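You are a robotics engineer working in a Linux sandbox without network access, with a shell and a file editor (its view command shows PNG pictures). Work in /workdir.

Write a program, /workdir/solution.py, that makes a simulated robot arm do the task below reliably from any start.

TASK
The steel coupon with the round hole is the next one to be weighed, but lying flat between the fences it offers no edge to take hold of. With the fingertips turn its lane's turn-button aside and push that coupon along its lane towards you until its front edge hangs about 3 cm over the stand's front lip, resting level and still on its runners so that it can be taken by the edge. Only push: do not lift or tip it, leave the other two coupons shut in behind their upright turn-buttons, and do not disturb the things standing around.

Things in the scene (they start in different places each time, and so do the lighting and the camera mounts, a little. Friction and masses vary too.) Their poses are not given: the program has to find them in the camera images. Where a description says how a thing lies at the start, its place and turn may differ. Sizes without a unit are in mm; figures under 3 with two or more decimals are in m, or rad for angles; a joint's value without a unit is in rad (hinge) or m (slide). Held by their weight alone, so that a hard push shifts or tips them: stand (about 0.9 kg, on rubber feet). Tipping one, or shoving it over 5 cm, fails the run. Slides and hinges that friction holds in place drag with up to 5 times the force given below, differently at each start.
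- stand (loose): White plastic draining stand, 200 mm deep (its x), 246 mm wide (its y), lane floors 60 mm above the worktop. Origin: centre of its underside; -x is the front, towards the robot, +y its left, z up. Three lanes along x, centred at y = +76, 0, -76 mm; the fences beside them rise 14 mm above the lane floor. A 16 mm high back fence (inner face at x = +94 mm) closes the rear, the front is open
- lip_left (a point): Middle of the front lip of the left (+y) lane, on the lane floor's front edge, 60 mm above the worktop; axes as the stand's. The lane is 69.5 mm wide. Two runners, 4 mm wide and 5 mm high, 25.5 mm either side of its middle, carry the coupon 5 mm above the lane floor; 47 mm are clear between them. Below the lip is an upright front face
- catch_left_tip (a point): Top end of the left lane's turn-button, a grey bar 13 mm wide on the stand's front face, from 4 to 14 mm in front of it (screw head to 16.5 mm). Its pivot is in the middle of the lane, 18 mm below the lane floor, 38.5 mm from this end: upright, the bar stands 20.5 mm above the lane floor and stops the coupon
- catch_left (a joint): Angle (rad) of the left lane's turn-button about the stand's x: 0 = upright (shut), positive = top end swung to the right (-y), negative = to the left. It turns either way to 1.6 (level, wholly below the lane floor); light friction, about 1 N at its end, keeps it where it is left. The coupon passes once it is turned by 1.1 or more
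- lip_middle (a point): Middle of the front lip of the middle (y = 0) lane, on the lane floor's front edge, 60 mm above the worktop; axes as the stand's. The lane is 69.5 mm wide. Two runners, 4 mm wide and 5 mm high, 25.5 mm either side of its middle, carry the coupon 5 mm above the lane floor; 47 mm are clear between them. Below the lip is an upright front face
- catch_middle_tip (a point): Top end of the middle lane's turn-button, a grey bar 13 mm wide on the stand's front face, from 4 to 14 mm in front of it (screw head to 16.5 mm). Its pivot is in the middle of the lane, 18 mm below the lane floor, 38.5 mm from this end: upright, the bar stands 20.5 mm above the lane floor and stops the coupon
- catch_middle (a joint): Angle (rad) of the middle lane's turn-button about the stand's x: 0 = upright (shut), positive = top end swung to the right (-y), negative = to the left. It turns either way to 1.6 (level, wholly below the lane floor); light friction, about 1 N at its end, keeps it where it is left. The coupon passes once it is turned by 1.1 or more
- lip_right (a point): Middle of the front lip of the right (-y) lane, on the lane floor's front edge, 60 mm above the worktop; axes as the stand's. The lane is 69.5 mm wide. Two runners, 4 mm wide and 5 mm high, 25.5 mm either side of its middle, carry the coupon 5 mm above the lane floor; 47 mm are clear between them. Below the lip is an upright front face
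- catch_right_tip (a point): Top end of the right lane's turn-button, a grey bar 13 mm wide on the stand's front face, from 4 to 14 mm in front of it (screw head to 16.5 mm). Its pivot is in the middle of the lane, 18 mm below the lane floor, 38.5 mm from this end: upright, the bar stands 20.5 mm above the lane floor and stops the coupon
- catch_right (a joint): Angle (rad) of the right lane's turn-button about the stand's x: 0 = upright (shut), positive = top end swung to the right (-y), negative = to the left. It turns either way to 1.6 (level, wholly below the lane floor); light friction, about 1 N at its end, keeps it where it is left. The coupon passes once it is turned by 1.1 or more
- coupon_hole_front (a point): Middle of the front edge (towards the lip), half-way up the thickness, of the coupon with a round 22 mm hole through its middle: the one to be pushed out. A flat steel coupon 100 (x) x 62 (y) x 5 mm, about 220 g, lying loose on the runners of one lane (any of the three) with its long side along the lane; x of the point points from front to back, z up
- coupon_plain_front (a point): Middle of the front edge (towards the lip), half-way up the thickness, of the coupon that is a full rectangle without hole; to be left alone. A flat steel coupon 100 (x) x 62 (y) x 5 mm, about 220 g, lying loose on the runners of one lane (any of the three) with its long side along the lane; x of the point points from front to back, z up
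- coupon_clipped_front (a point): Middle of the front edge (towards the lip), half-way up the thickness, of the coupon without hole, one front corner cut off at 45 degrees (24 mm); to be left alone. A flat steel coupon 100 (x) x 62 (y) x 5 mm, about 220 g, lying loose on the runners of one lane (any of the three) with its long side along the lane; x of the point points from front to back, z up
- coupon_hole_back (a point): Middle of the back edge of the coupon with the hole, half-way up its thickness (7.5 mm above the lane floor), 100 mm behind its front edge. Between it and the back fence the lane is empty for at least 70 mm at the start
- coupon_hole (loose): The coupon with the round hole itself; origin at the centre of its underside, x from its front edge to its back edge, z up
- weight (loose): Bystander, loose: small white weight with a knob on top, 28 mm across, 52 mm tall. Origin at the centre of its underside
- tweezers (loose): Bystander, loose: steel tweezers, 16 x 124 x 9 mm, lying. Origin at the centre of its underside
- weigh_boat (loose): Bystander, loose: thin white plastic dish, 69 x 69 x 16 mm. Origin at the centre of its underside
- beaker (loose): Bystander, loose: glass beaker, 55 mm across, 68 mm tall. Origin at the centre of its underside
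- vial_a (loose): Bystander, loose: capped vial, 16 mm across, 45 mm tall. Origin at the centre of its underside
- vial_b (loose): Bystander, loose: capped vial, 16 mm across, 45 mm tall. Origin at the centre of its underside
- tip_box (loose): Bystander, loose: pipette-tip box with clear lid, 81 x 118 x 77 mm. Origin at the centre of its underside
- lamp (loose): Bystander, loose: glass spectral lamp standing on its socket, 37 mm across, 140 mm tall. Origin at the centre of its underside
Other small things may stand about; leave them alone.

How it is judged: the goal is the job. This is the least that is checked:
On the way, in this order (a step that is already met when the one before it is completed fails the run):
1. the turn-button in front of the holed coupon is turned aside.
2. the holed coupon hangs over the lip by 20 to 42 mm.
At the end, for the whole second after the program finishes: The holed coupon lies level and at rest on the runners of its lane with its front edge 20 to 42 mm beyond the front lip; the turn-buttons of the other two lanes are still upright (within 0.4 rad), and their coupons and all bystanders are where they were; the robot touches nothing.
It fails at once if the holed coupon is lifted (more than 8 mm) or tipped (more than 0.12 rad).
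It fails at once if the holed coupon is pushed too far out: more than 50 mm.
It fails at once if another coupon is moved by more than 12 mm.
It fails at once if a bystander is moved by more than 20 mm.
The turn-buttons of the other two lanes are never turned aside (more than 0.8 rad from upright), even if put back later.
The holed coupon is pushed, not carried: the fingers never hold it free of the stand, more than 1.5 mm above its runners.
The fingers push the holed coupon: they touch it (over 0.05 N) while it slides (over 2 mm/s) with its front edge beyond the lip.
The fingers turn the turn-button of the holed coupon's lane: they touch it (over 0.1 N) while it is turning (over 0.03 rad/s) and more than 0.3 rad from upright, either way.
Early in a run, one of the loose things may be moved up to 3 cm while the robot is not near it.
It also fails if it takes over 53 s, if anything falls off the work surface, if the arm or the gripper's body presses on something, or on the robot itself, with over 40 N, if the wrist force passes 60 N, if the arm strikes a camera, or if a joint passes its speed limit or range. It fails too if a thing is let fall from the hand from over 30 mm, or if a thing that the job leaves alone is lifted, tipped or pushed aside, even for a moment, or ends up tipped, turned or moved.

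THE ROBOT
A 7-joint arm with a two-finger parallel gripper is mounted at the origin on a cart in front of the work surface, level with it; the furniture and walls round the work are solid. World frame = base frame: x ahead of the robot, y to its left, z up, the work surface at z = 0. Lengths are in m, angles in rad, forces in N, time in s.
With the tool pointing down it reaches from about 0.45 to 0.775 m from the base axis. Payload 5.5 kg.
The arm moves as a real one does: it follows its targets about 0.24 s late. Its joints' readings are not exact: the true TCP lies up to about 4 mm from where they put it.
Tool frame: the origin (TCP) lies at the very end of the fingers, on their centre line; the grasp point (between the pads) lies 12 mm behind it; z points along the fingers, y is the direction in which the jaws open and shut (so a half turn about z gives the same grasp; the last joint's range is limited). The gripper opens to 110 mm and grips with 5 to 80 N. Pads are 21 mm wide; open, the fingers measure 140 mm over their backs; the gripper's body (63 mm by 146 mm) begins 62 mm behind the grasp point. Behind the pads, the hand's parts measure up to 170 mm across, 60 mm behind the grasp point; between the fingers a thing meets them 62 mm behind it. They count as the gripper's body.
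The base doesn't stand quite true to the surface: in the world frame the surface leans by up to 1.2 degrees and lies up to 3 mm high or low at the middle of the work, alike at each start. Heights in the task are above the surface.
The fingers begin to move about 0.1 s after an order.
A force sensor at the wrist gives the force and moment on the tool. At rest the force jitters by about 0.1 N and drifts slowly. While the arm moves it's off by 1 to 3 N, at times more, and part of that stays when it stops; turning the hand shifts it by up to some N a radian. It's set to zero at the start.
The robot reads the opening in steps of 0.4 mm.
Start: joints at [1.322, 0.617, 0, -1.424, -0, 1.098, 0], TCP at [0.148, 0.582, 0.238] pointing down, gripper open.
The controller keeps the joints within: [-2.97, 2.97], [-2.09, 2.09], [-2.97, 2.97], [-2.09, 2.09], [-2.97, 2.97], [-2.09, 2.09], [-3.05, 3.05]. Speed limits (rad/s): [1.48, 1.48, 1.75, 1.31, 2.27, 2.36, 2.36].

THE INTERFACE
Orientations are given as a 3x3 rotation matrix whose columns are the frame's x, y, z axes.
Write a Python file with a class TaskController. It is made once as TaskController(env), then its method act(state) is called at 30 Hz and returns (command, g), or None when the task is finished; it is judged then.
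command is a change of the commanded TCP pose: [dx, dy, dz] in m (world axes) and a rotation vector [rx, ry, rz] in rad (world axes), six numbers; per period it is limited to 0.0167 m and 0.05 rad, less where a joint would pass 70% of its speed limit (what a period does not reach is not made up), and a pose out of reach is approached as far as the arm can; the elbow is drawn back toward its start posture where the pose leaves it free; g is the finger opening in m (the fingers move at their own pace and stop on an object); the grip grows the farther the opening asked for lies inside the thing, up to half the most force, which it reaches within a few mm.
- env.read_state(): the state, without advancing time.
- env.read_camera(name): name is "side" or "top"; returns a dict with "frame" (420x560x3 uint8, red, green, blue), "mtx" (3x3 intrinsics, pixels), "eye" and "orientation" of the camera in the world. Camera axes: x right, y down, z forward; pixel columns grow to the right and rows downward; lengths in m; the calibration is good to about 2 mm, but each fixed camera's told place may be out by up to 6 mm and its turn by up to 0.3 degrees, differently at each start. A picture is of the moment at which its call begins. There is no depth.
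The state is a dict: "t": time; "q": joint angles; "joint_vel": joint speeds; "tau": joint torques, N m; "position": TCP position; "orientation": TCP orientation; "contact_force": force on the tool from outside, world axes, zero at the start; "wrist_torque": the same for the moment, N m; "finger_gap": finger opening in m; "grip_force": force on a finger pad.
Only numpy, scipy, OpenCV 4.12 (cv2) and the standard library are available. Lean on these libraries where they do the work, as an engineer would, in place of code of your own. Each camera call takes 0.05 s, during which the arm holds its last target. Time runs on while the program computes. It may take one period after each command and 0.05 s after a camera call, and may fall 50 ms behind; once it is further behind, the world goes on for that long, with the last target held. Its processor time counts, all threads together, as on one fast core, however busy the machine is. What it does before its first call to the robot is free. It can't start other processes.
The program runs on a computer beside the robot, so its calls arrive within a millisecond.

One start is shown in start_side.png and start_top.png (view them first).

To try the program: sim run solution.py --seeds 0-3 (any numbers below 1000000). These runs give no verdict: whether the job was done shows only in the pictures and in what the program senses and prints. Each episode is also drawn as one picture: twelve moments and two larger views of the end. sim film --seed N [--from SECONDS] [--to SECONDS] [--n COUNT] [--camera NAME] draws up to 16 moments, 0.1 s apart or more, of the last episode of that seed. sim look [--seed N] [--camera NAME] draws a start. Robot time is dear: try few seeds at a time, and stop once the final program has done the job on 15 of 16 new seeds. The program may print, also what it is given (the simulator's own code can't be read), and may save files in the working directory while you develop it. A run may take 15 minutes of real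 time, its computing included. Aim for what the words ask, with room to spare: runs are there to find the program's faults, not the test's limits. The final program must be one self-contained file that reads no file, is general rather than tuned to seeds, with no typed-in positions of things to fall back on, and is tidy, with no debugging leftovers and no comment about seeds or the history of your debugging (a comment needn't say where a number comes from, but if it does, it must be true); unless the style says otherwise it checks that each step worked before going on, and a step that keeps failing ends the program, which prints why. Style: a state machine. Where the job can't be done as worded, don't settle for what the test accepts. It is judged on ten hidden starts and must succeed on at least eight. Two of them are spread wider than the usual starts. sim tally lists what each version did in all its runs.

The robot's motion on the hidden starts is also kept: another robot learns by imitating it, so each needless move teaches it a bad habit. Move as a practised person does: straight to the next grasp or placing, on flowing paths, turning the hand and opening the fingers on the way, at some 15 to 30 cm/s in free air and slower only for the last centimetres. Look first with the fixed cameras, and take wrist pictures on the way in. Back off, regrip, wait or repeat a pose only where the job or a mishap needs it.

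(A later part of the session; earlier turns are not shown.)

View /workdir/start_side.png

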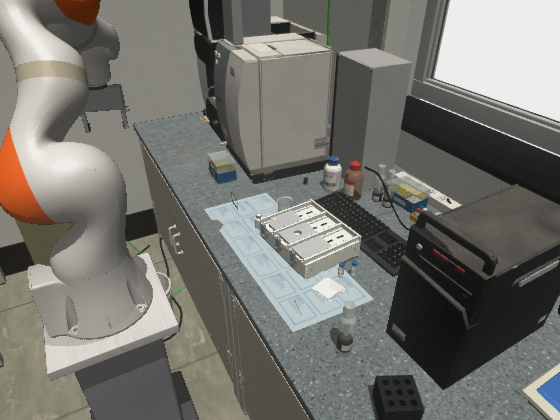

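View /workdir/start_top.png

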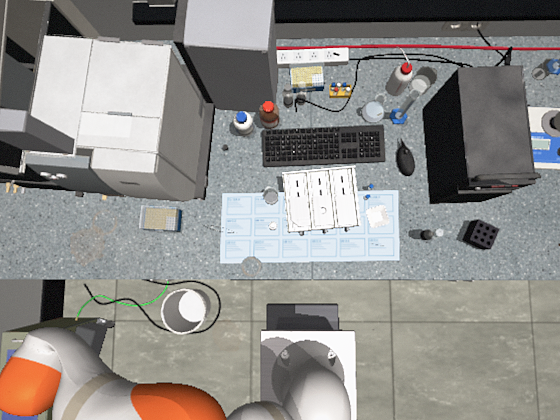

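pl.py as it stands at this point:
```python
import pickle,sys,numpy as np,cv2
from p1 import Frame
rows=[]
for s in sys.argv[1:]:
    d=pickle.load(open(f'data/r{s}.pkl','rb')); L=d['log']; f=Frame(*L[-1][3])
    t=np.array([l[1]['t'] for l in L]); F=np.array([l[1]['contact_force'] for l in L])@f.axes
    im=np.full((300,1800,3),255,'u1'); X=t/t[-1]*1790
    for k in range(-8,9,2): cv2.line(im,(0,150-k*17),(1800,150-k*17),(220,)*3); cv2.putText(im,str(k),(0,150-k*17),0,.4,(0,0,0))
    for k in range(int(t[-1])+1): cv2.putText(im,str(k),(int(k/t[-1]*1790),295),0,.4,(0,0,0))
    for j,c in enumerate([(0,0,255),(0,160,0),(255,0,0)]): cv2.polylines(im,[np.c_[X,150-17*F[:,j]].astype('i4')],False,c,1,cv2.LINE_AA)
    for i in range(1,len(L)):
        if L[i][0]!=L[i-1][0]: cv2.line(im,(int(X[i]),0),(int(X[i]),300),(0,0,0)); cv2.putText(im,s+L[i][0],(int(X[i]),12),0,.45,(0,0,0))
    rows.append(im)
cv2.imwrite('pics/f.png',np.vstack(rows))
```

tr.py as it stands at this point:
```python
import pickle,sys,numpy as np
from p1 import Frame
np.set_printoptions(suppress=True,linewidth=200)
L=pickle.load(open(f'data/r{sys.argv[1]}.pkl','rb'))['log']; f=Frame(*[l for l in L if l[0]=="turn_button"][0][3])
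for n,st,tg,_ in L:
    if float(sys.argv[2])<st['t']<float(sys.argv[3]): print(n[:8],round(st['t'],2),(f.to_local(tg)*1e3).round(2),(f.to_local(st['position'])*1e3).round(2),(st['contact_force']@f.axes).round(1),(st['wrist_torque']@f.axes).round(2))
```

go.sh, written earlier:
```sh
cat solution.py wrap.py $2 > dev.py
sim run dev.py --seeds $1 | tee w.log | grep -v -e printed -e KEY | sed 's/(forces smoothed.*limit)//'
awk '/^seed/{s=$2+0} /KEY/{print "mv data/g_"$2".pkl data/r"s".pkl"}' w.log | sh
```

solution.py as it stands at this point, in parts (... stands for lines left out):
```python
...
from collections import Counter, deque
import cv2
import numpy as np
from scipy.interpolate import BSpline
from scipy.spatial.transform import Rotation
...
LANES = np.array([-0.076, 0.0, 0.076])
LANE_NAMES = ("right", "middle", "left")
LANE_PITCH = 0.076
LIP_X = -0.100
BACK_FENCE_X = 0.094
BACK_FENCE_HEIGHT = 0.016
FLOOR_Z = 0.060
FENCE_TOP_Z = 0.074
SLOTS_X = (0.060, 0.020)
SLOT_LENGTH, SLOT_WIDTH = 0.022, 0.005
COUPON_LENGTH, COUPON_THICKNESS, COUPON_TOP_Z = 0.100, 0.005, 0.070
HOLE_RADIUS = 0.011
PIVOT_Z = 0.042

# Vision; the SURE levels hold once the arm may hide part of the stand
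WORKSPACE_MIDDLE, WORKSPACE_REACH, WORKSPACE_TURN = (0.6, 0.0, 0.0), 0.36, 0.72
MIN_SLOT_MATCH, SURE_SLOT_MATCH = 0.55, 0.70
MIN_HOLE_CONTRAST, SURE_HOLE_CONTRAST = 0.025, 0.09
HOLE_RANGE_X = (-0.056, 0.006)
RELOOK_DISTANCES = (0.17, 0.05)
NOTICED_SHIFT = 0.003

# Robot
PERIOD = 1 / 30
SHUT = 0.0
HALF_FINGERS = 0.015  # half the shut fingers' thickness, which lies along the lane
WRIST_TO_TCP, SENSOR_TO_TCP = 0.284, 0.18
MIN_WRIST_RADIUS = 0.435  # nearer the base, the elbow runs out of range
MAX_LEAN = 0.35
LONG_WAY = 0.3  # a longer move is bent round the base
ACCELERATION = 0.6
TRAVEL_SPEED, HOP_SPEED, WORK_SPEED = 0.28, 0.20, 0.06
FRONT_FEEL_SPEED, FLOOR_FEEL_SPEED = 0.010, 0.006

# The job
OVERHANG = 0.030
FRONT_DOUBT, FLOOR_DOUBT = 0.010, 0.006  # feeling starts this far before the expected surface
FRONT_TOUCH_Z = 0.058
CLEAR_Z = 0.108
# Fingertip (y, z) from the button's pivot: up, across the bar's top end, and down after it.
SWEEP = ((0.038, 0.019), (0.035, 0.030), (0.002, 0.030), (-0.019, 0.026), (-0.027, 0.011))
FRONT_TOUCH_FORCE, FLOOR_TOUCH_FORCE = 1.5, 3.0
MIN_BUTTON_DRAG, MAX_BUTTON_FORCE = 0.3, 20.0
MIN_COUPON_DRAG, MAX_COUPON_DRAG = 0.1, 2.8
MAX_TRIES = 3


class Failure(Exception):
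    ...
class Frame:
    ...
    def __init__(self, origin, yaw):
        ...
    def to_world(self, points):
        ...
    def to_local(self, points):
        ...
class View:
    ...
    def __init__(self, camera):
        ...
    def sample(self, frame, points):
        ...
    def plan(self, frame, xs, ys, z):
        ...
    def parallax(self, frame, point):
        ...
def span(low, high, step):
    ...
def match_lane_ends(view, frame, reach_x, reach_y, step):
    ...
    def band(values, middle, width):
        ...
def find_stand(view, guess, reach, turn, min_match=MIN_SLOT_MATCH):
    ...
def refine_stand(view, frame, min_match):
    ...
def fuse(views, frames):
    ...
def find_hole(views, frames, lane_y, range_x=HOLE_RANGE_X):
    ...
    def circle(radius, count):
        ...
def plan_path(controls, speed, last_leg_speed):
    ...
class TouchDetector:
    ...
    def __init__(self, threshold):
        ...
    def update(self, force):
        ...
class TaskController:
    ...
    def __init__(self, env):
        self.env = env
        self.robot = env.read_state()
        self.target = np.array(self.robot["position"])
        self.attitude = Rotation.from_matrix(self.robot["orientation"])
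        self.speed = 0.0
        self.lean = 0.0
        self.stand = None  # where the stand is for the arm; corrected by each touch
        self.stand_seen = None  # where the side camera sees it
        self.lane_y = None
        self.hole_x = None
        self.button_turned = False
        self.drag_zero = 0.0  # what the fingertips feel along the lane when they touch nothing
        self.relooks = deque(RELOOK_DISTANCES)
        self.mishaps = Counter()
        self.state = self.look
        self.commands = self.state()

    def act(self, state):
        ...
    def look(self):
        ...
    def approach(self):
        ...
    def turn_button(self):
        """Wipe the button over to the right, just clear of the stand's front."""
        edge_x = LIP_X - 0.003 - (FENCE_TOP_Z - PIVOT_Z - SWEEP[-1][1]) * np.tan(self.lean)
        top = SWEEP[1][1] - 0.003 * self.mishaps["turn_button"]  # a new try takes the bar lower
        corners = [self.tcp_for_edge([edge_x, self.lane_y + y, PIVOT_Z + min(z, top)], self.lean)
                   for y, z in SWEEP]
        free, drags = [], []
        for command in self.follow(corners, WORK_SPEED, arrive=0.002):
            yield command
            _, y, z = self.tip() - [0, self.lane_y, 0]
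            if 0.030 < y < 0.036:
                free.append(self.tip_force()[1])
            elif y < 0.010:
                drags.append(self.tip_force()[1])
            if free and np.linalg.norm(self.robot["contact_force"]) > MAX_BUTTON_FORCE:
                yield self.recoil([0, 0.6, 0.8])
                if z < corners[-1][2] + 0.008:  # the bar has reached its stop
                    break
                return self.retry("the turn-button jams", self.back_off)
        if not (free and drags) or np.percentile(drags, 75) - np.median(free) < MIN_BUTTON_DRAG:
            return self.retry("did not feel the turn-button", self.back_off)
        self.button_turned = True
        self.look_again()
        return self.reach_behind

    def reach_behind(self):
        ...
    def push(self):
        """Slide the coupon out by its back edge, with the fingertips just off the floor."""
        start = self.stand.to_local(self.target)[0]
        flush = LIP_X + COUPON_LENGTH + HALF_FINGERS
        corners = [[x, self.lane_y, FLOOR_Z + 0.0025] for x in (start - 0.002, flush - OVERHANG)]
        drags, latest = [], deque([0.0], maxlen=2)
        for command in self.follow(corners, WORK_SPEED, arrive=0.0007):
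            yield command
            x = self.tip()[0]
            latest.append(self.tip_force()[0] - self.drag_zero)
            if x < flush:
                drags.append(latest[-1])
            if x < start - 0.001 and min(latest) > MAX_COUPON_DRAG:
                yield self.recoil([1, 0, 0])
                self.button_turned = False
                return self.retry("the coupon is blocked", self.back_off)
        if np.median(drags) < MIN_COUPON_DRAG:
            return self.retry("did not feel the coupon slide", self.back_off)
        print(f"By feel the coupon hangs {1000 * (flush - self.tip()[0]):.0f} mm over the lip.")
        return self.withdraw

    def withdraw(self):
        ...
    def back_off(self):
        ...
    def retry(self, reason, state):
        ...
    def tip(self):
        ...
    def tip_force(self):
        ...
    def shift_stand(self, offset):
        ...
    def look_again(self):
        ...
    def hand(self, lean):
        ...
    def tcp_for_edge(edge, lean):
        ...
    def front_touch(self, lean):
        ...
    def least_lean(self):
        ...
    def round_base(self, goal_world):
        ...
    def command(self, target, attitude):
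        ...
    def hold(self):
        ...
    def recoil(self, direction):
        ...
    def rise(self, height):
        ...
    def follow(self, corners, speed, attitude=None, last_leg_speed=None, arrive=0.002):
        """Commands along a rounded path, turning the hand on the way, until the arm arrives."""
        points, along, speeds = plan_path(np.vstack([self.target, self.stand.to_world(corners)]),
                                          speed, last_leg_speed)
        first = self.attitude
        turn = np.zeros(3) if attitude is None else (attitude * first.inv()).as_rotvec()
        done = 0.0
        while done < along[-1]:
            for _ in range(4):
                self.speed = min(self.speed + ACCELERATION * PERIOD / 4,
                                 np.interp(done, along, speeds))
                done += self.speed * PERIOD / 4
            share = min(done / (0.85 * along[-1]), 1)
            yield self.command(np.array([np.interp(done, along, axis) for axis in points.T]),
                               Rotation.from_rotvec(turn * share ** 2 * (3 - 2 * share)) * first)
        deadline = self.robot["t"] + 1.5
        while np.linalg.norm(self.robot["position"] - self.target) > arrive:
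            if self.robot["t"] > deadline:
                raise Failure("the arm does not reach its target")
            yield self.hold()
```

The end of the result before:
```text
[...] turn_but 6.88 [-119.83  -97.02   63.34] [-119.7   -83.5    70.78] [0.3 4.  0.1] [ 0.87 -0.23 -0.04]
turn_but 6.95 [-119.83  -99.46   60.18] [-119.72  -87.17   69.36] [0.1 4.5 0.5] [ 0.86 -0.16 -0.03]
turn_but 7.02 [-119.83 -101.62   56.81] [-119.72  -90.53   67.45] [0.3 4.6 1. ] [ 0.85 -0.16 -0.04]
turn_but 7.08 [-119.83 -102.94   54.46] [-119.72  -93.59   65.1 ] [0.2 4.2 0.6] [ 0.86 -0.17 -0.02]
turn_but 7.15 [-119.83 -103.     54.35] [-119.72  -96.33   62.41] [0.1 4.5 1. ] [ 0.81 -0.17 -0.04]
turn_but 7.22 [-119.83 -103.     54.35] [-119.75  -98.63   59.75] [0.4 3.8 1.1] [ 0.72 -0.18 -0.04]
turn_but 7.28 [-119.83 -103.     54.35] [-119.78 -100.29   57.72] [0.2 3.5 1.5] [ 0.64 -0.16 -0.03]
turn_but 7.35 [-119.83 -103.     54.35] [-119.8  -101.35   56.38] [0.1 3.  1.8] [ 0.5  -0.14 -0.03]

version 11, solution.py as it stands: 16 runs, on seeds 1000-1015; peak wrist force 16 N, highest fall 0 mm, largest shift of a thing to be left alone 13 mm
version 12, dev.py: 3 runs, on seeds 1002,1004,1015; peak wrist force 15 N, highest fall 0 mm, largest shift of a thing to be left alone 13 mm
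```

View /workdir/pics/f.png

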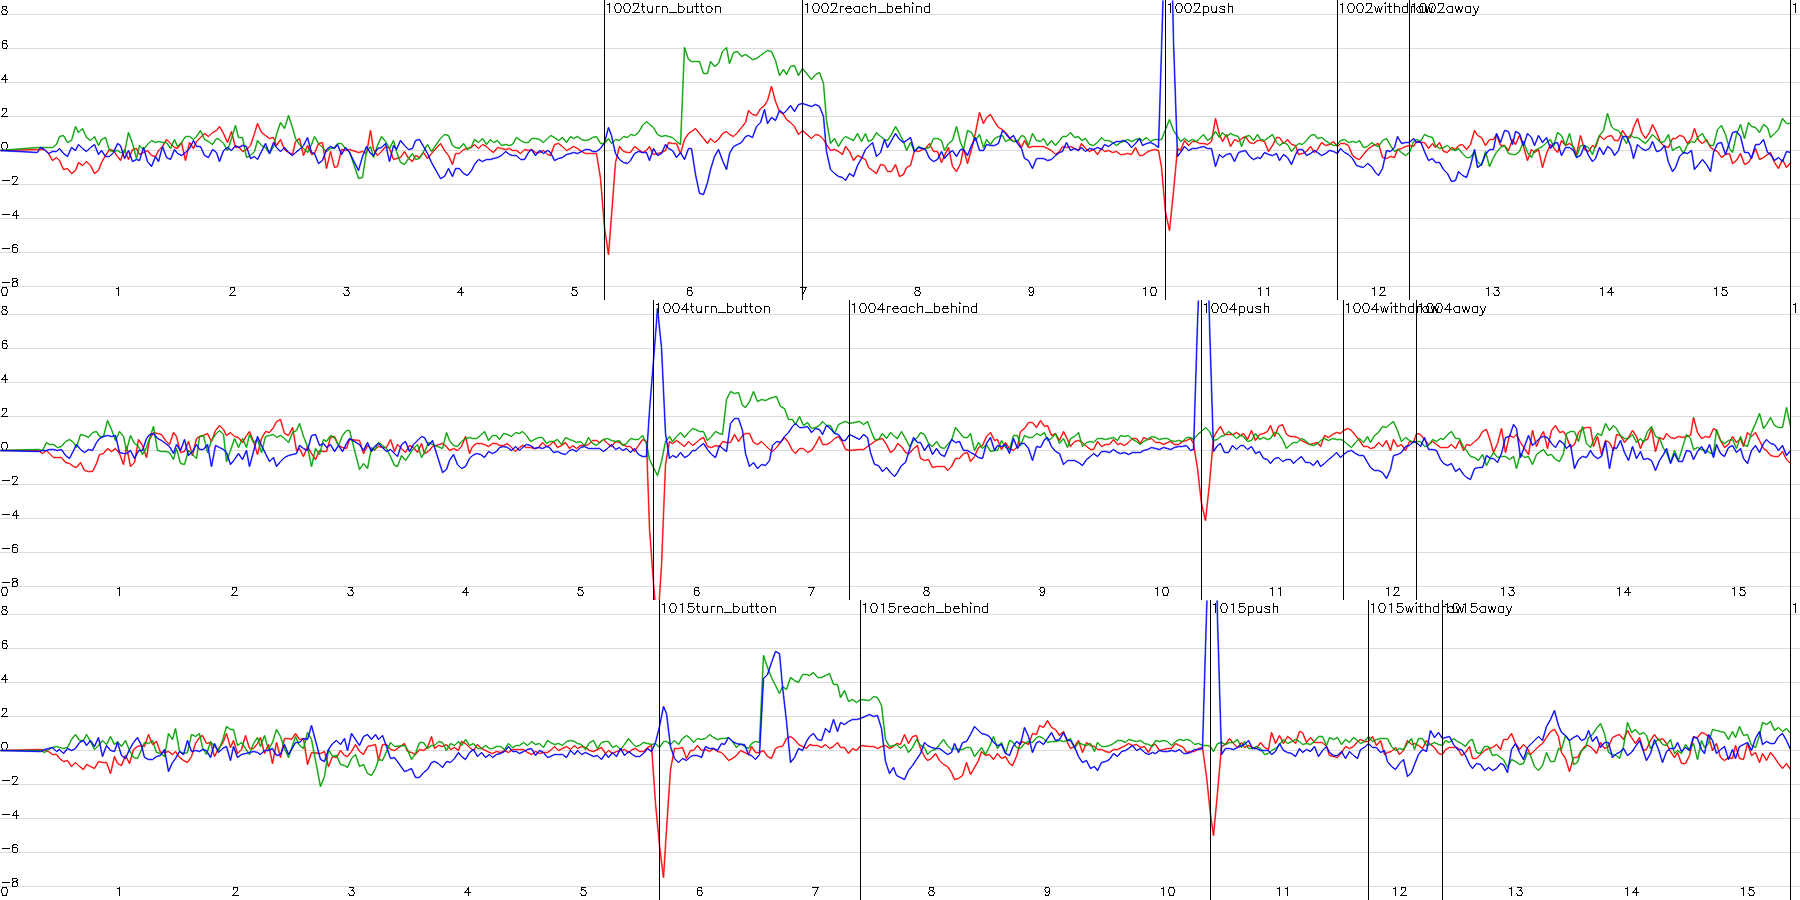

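```bash
cd /workdir; python3 - <<'E'
s=open('solution.py').read()
def R(a,b):
    global s
    assert s.count(a)==1,a
    s=s.replace(a,b)
R("(0.002, 0.030), (-0.019, 0.026), (-0.027, 0.011))\n","(0.001, 0.030), (-0.014, 0.019), (-0.017, 0.010))\nGIVE_RATE, MAX_GIVE_SPEED = 0.003, 0.015  # m/s per N along the bar, and at most\n")
R("up, across the bar's top end, and down after it.","up, across to the bar, and round the pivot with it.")
R("WRIST_TO_TCP, SENSOR","HALF_PAD = 0.0105\nWRIST_TO_TCP, SENSOR")
R("TRAVEL_SPEED, HOP_SPEED, WORK_SPEED = 0.28, 0.20, 0.06","TRAVEL_SPEED, HOP_SPEED, TURN_SPEED, PUSH_SPEED = 0.28, 0.20, 0.05, 0.06")
R("WORK_SPEED, arrive=0.0007","PUSH_SPEED, arrive=0.0007")
R('''just clear of the stand's front."""''','''just clear of the stand's front.

        Pads slipping along a stiff bar would drag the stand, so the arc gives way to that force.
        """''')
a=s.index("        free, drags = [], []"); b=s.index("                yield self.recoil([0, 0.6")
s=s[:a]+'''        free, drags = [], []
        for command in self.follow(corners, TURN_SPEED):
            yield command
            _, y, z = self.tip() - [0, self.lane_y, 0]
            force = np.array([self.tip_force()[1], self.robot["contact_force"][2]])
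            if y > 0.030 or not free:
                free.append(force)
                continue
            force -= np.median(free[-5:], axis=0)
            if y < HALF_PAD:
                drags.append(np.linalg.norm(force))
                spoke = np.array([y - HALF_PAD, z - PIVOT_Z])
                spoke /= np.linalg.norm(spoke)
                outward = np.clip(GIVE_RATE * force @ spoke, -MAX_GIVE_SPEED, MAX_GIVE_SPEED)
                self.give += self.stand.axes[:, 1] * outward * spoke[0] * PERIOD
            if np.linalg.norm(force) > MAX_BUTTON_FORCE:
'''+s[b:]
R("not (free and drags) or np.percentile(drags, 75) - np.median(free) <","np.percentile(drags, 75) <")
R("0.3, 20.0","0.6, 20.0")
R("        self.button_turned = True\n        self.look_again()\n","        self.button_turned = True\n")
R("        self.lean = 0.0\n","        self.give = np.zeros(3)  # world offset by which the present path has yielded to force\n        self.lean = 0.0\n")
R("        done = 0.0\n","        done, self.give = 0.0, np.zeros(3)\n")
R("self.command(np.array([np.interp(done, along, axis) for axis in points.T]),","self.command(self.give + [np.interp(done, along, axis) for axis in points.T],")
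open('solution.py','w').write(s)
E
S="1002 1004 1015 15 19 10"; sh go.sh $(echo $S|tr ' ' ,) away.py | grep -v -e drawn -e "holed coupon"; python3 an.py $S; python3 pl.py $S; for s in $S; do python3 tr.py $s 4 9 | grep turn_but | tail -1; done; sim tally | tail -1
```

View /workdir/pics/f.png

```text
seed 1002: ran (17.02 s, 0.19 s of it while the program computed)
  peaks : {'wrist_N': 13.95, 'joint_speed': 0.38}
    By feel the coupon hangs 29 mm over the lip.
seed 1004: ran (16.93 s, 0.2 s of it while the program computed)
  peaks : {'wrist_N': 13.92, 'joint_speed': 0.46}
    By feel the coupon hangs 29 mm over the lip.
seed 1015: ran (16.82 s, 0.22 s of it while the program computed)
  peaks : {'wrist_N': 16.71, 'joint_speed': 0.42}
    By feel the coupon hangs 29 mm over the lip.
seed 15: ran (16.03 s, 0.23 s of it while the program computed)
  peaks : {'wrist_N': 13.11, 'joint_speed': 0.5}
    By feel the coupon hangs 29 mm over the lip.
seed 19: ran (16.06 s, 0.23 s of it while the program computed)
  peaks : {'wrist_N': 18.52, 'joint_speed': 0.36}
    By feel the coupon hangs 29 mm over the lip.
seed 10: ran (17.41 s, 0.21 s of it while the program computed)
  peaks : {'wrist_N': 14.37, 'joint_speed': 0.5}
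    By feel the coupon hangs 29 mm over the lip.
6 run
1002 dxz [0.6 0. ] bar y 5 F 5.9 rub 1.3 hopz 95 edge -2.1 drag 0.11 q4 -2.02 over 29.0 (0.14) stand [-0.3 -2.3] 0.013
1004 dxz [4.5 0.3] bar y 8 F 2.3 rub 0.6 hopz 95 edge -2.1 drag 0.36 q4 -2.02 over 29.0 (0.19) stand [0. 0.] 0.0
1015 dxz [8.4 0.8] bar y -7 F 4.5 rub 2.5 hopz 95 edge -1.1 drag 0.23 q4 -2.02 over 28.0 (0.29) stand [0. 0.] 0.0
15 dxz [2.7 1.4] bar y -7 F 5.6 rub 2.3 hopz 93 edge -2.1 drag 0.22 q4 -1.99 over 29.0 (0.24) stand [0. 0.] 0.0
19 dxz [-1.4  0.3] bar y -3 F 4.1 rub 1.3 hopz 95 edge -2.1 drag 0.13 q4 -2.02 over 31.0 (0.24) stand [ 0.2 -0.4] 0.003
10 dxz [2.5 0.3] bar y -8 F 1.9 rub 1.6 hopz 94 edge -1.1 drag 0.23 q4 -1.92 over 31.0 (0.20) stand [0. 0.] 0.0
turn_but 7.03 [-120.75  -16.05   53.94] [-120.54  -15.07   56.03] [1.3 1.2 4.5] [ 0.12 -0.42  0.01]
turn_but 7.4 [-118.22  -92.65   52.15] [-118.22  -91.54   54.12] [0.2 1.3 0.6] [ 0.17 -0.04  0.01]
turn_but 7.45 [-119.92  -96.09   53.35] [-119.71  -94.69   54.95] [1.9 3.2 2.2] [ 0.61 -0.47 -0.02]
turn_but 6.8 [-118.    -20.16   52.  ] [-117.91  -18.61   53.57] [-0.4  4.9  3.2] [ 0.86 -0.09  0.04]
turn_but 6.69 [-121.16   56.61   54.24] [-121.04   57.82   55.84] [0.8 1.2 2.5] [ 0.16 -0.35 -0.01]
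turn_but 7.38 [-118.    -95.25   52.  ] [-117.84  -93.8    54.05] [ 0.9 -0.3  1.7] [ 0.04 -0.29  0.03]
The program as it stands hasn't run.
```

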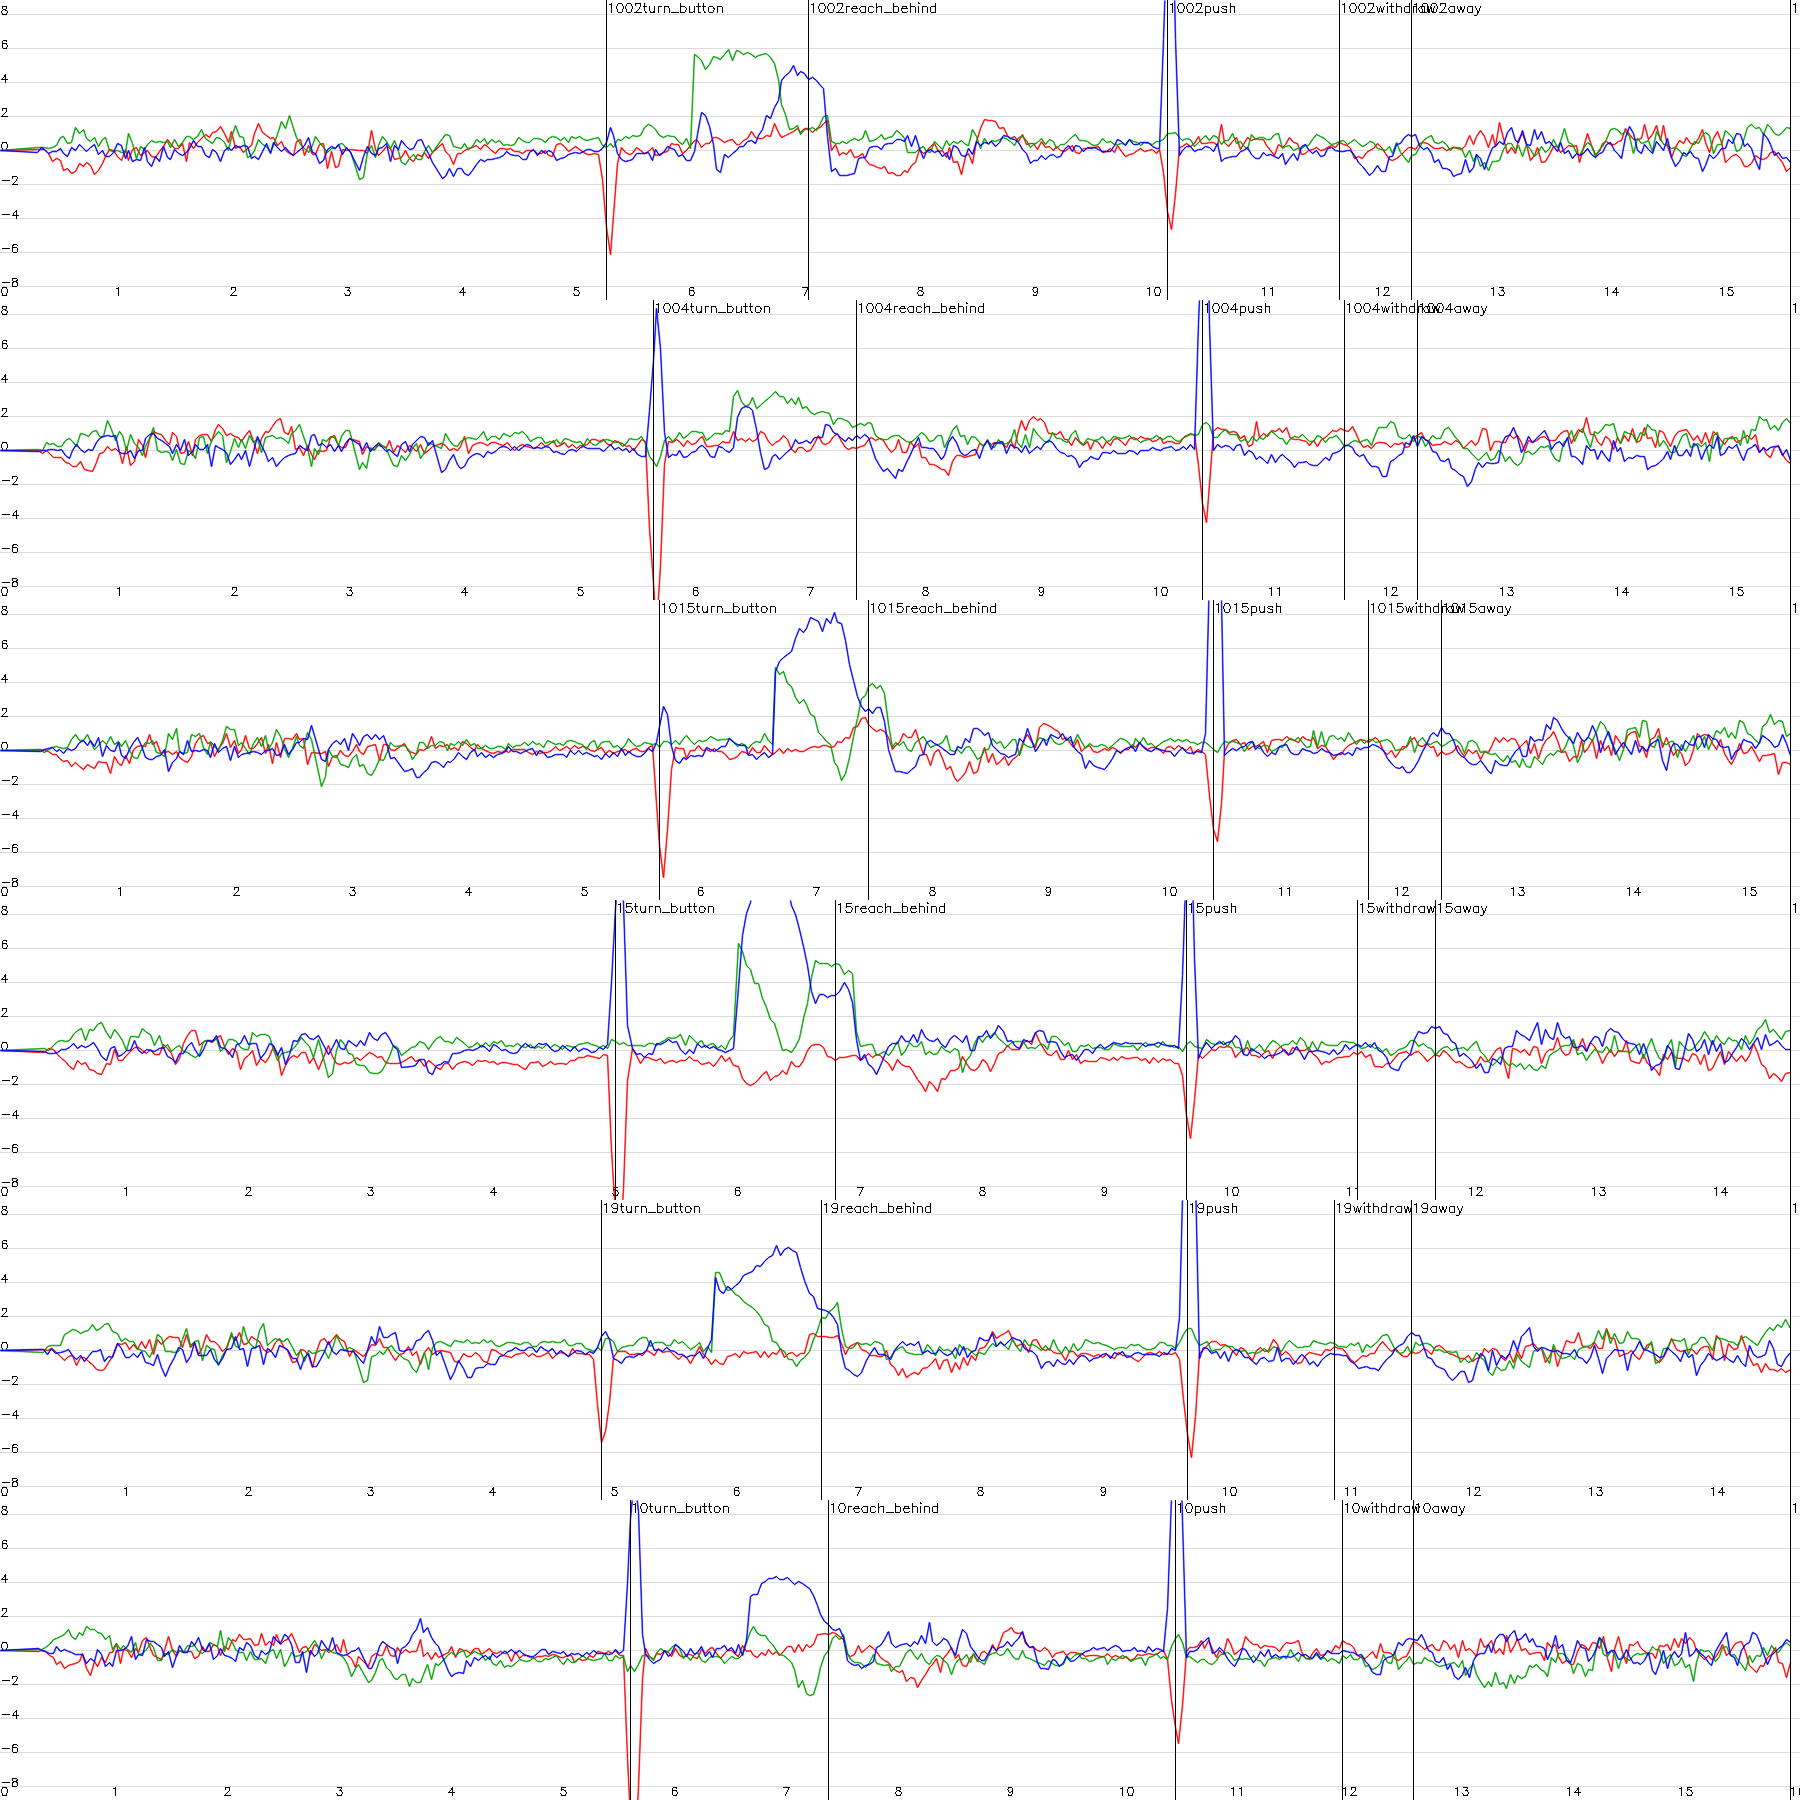

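```bash
cd /workdir; sed -i 's/(0.001, 0.030), (-0.014, 0.019), (-0.017, 0.010)/(0.0025, 0.030), (-0.0125, 0.019), (-0.0155, 0.010)/; s/NOTICED_SHIFT = 0.003/NOTICED_SHIFT = 0.004/' solution.py; awk 'length>100' solution.py
sim run solution.py --seeds 2000-2015 | tee f.log | grep -v -e printed -e drawn | sed 's/(forces smoothed.*limit)//'; sim tally | tail -2
sim run solution.py --seeds 1002; sim tally | tail -1
python3 - <<'E'
import re,cv2,numpy as np
P=re.findall(r'picture: (\S+)',open('/workdir/f.log').read())
T=[cv2.resize(cv2.imread(p)[860:1000,850:1020],(480,395),interpolation=cv2.INTER_CUBIC) for p in P]
cv2.imwrite('/workdir/pics/v.png',np.vstack([np.hstack(T[i:i+4]) for i in range(0,len(T),4)]))
E
```

View /workdir/pics/v.png

```text
seed 2000: ran (13.13 s, 0.13 s of it while the program computed)
  peaks : {'wrist_N': 11.73, 'joint_speed': 0.45}
    The holed coupon is in the right lane.
    By feel the coupon hangs 29 mm over the lip.
seed 2001: ran (12.5 s, 0.13 s of it while the program computed)
  peaks : {'wrist_N': 14.91, 'joint_speed': 0.47}
    The holed coupon is in the left lane.
    By feel the coupon hangs 29 mm over the lip.
seed 2002: ran (12.68 s, 0.12 s of it while the program computed)
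  peaks : {'wrist_N': 13.14, 'joint_speed': 0.48}
    The holed coupon is in the left lane.
    By feel the coupon hangs 29 mm over the lip.
seed 2003: ran (13.33 s, 0.13 s of it while the program computed)
  peaks : {'wrist_N': 12.26, 'joint_speed': 0.52}
    The holed coupon is in the left lane.
    By feel the coupon hangs 29 mm over the lip.
seed 2004: ran (13.36 s, 0.16 s of it while the program computed)
  peaks : {'wrist_N': 13.95, 'joint_speed': 0.36}
    The holed coupon is in the right lane.
    By feel the coupon hangs 29 mm over the lip.
seed 2005: ran (13.19 s, 0.19 s of it while the program computed)
  peaks : {'wrist_N': 12.59, 'joint_speed': 0.4}
    The holed coupon is in the right lane.
    By feel the coupon hangs 29 mm over the lip.
seed 2006: ran (11.61 s, 0.17 s of it while the program computed)
  peaks : {'wrist_N': 15.9, 'joint_speed': 0.49}
    The holed coupon is in the left lane.
    By feel the coupon hangs 29 mm over the lip.
seed 2007: ran (13.56 s, 0.16 s of it while the program computed)
  peaks : {'wrist_N': 10.98, 'joint_speed': 0.5}
    The holed coupon is in the middle lane.
    By feel the coupon hangs 29 mm over the lip.
seed 2008: ran (13.79 s, 0.12 s of it while the program computed)
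  peaks : {'wrist_N': 15.29, 'joint_speed': 0.46}
    The holed coupon is in the right lane.
    By feel the coupon hangs 29 mm over the lip.
seed 2009: ran (13.7 s, 0.17 s of it while the program computed)
  peaks : {'wrist_N': 13.93, 'joint_speed': 0.47}
    The holed coupon is in the right lane.
    By feel the coupon hangs 29 mm over the lip.
seed 2010: ran (14.01 s, 0.17 s of it while the program computed)
  peaks : {'wrist_N': 13.62, 'joint_speed': 0.39}
    The holed coupon is in the right lane.
    By feel the coupon hangs 29 mm over the lip.
seed 2011: ran (13.18 s, 0.18 s of it while the program computed)
  peaks : {'wrist_N': 16.94, 'joint_speed': 0.43}
    The holed coupon is in the left lane.
    By feel the coupon hangs 29 mm over the lip.
seed 2012: ran (12.77 s, 0.17 s of it while the program computed)
  peaks : {'wrist_N': 14.97, 'joint_speed': 0.52}
    The holed coupon is in the middle lane.
    By feel the coupon hangs 29 mm over the lip.
seed 2013: ran (13.94 s, 0.14 s of it while the program computed)
  peaks : {'wrist_N': 15.95, 'joint_speed': 0.48}
    The holed coupon is in the right lane.
    By feel the coupon hangs 29 mm over the lip.
seed 2014: ran (12.45 s, 0.15 s of it while the program computed)
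  peaks : {'wrist_N': 16.7, 'joint_speed': 0.39}
    The holed coupon is in the left lane.
    By feel the coupon hangs 29 mm over the lip.
seed 2015: ran (13.72 s, 0.16 s of it while the program computed)
  peaks : {'wrist_N': 11.5, 'joint_speed': 0.5}
    The holed coupon is in the right lane.
    By feel the coupon hangs 29 mm over the lip.
16 run
version 13, dev.py: 6 runs, on seeds 10,15,19,1002,1004,1015; peak wrist force 18 N, highest fall 0 mm, largest shift of a thing to be left alone 4 mm
version 14, solution.py as it stands: 16 runs, on seeds 2000-2015; peak wrist force 17 N, highest fall 0 mm, largest shift of a thing to be left alone 0 mm
seed 1002: ran (13.55 s, 0.15 s of it while the program computed)
  peaks (forces smoothed over 0.04 s; joint_speed as a share of its limit): {'wrist_N': 13.97, 'joint_speed': 0.38}
  printed:
    The holed coupon is in the middle lane.
    By feel the coupon hangs 29 mm over the lip.
seed 1002 drawn, picture: /workdir/pics/film_132_1002.png
1 run
version 14, solution.py as it stands: 17 runs, on seeds 1002,2000-2015; peak wrist force 17 N, highest fall 0 mm, largest shift of a thing to be left alone 2 mm
```

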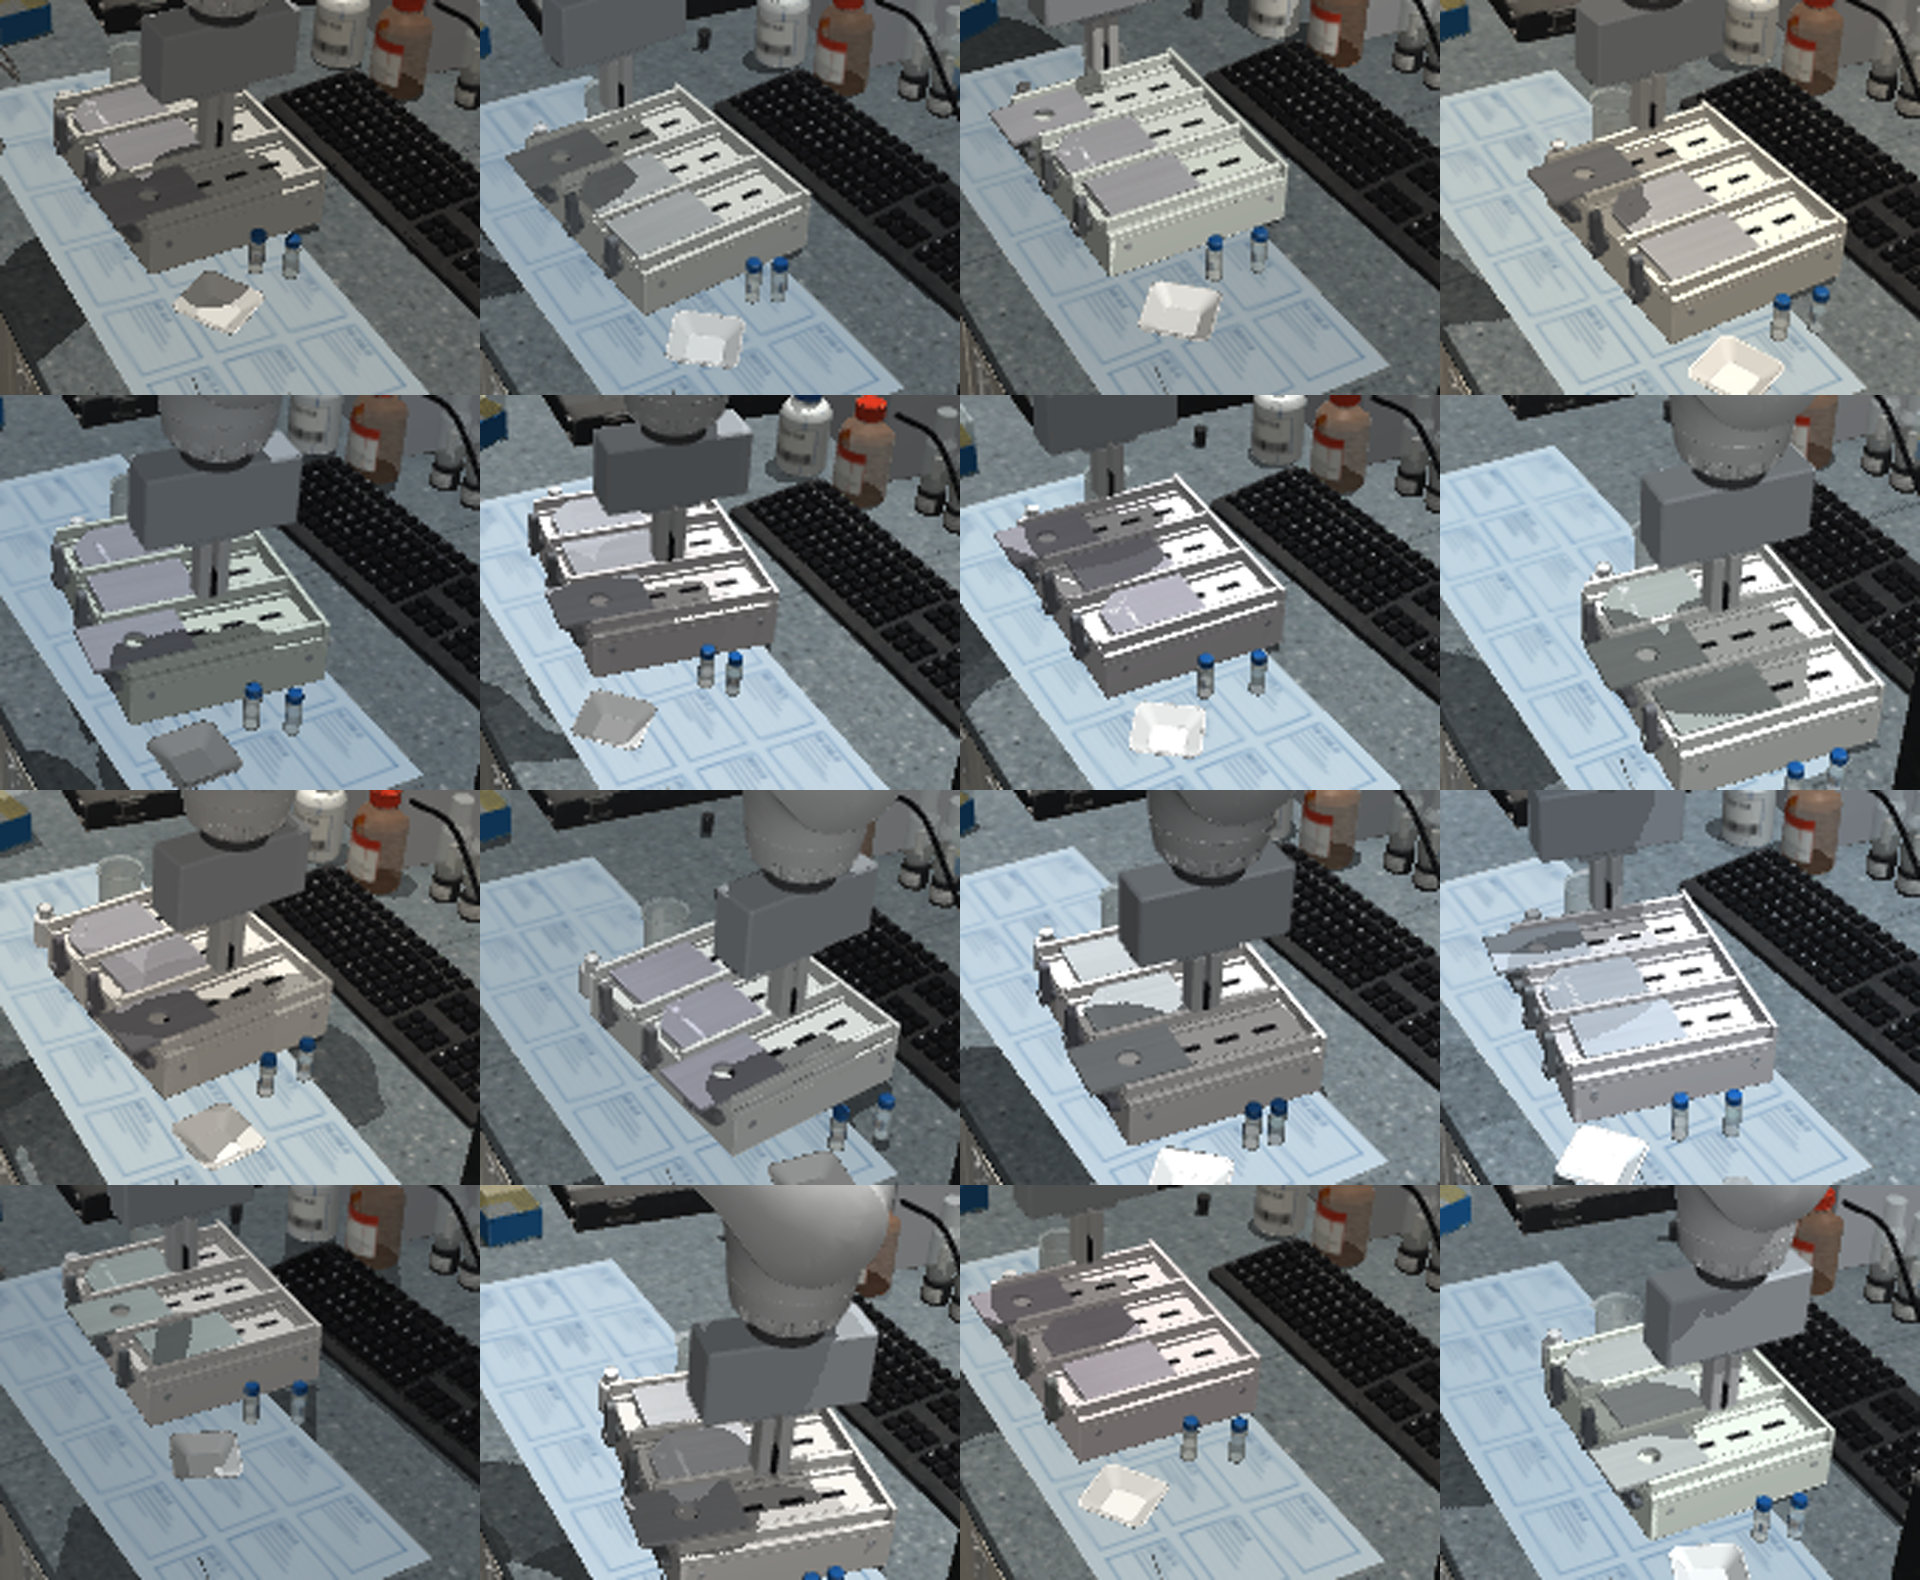

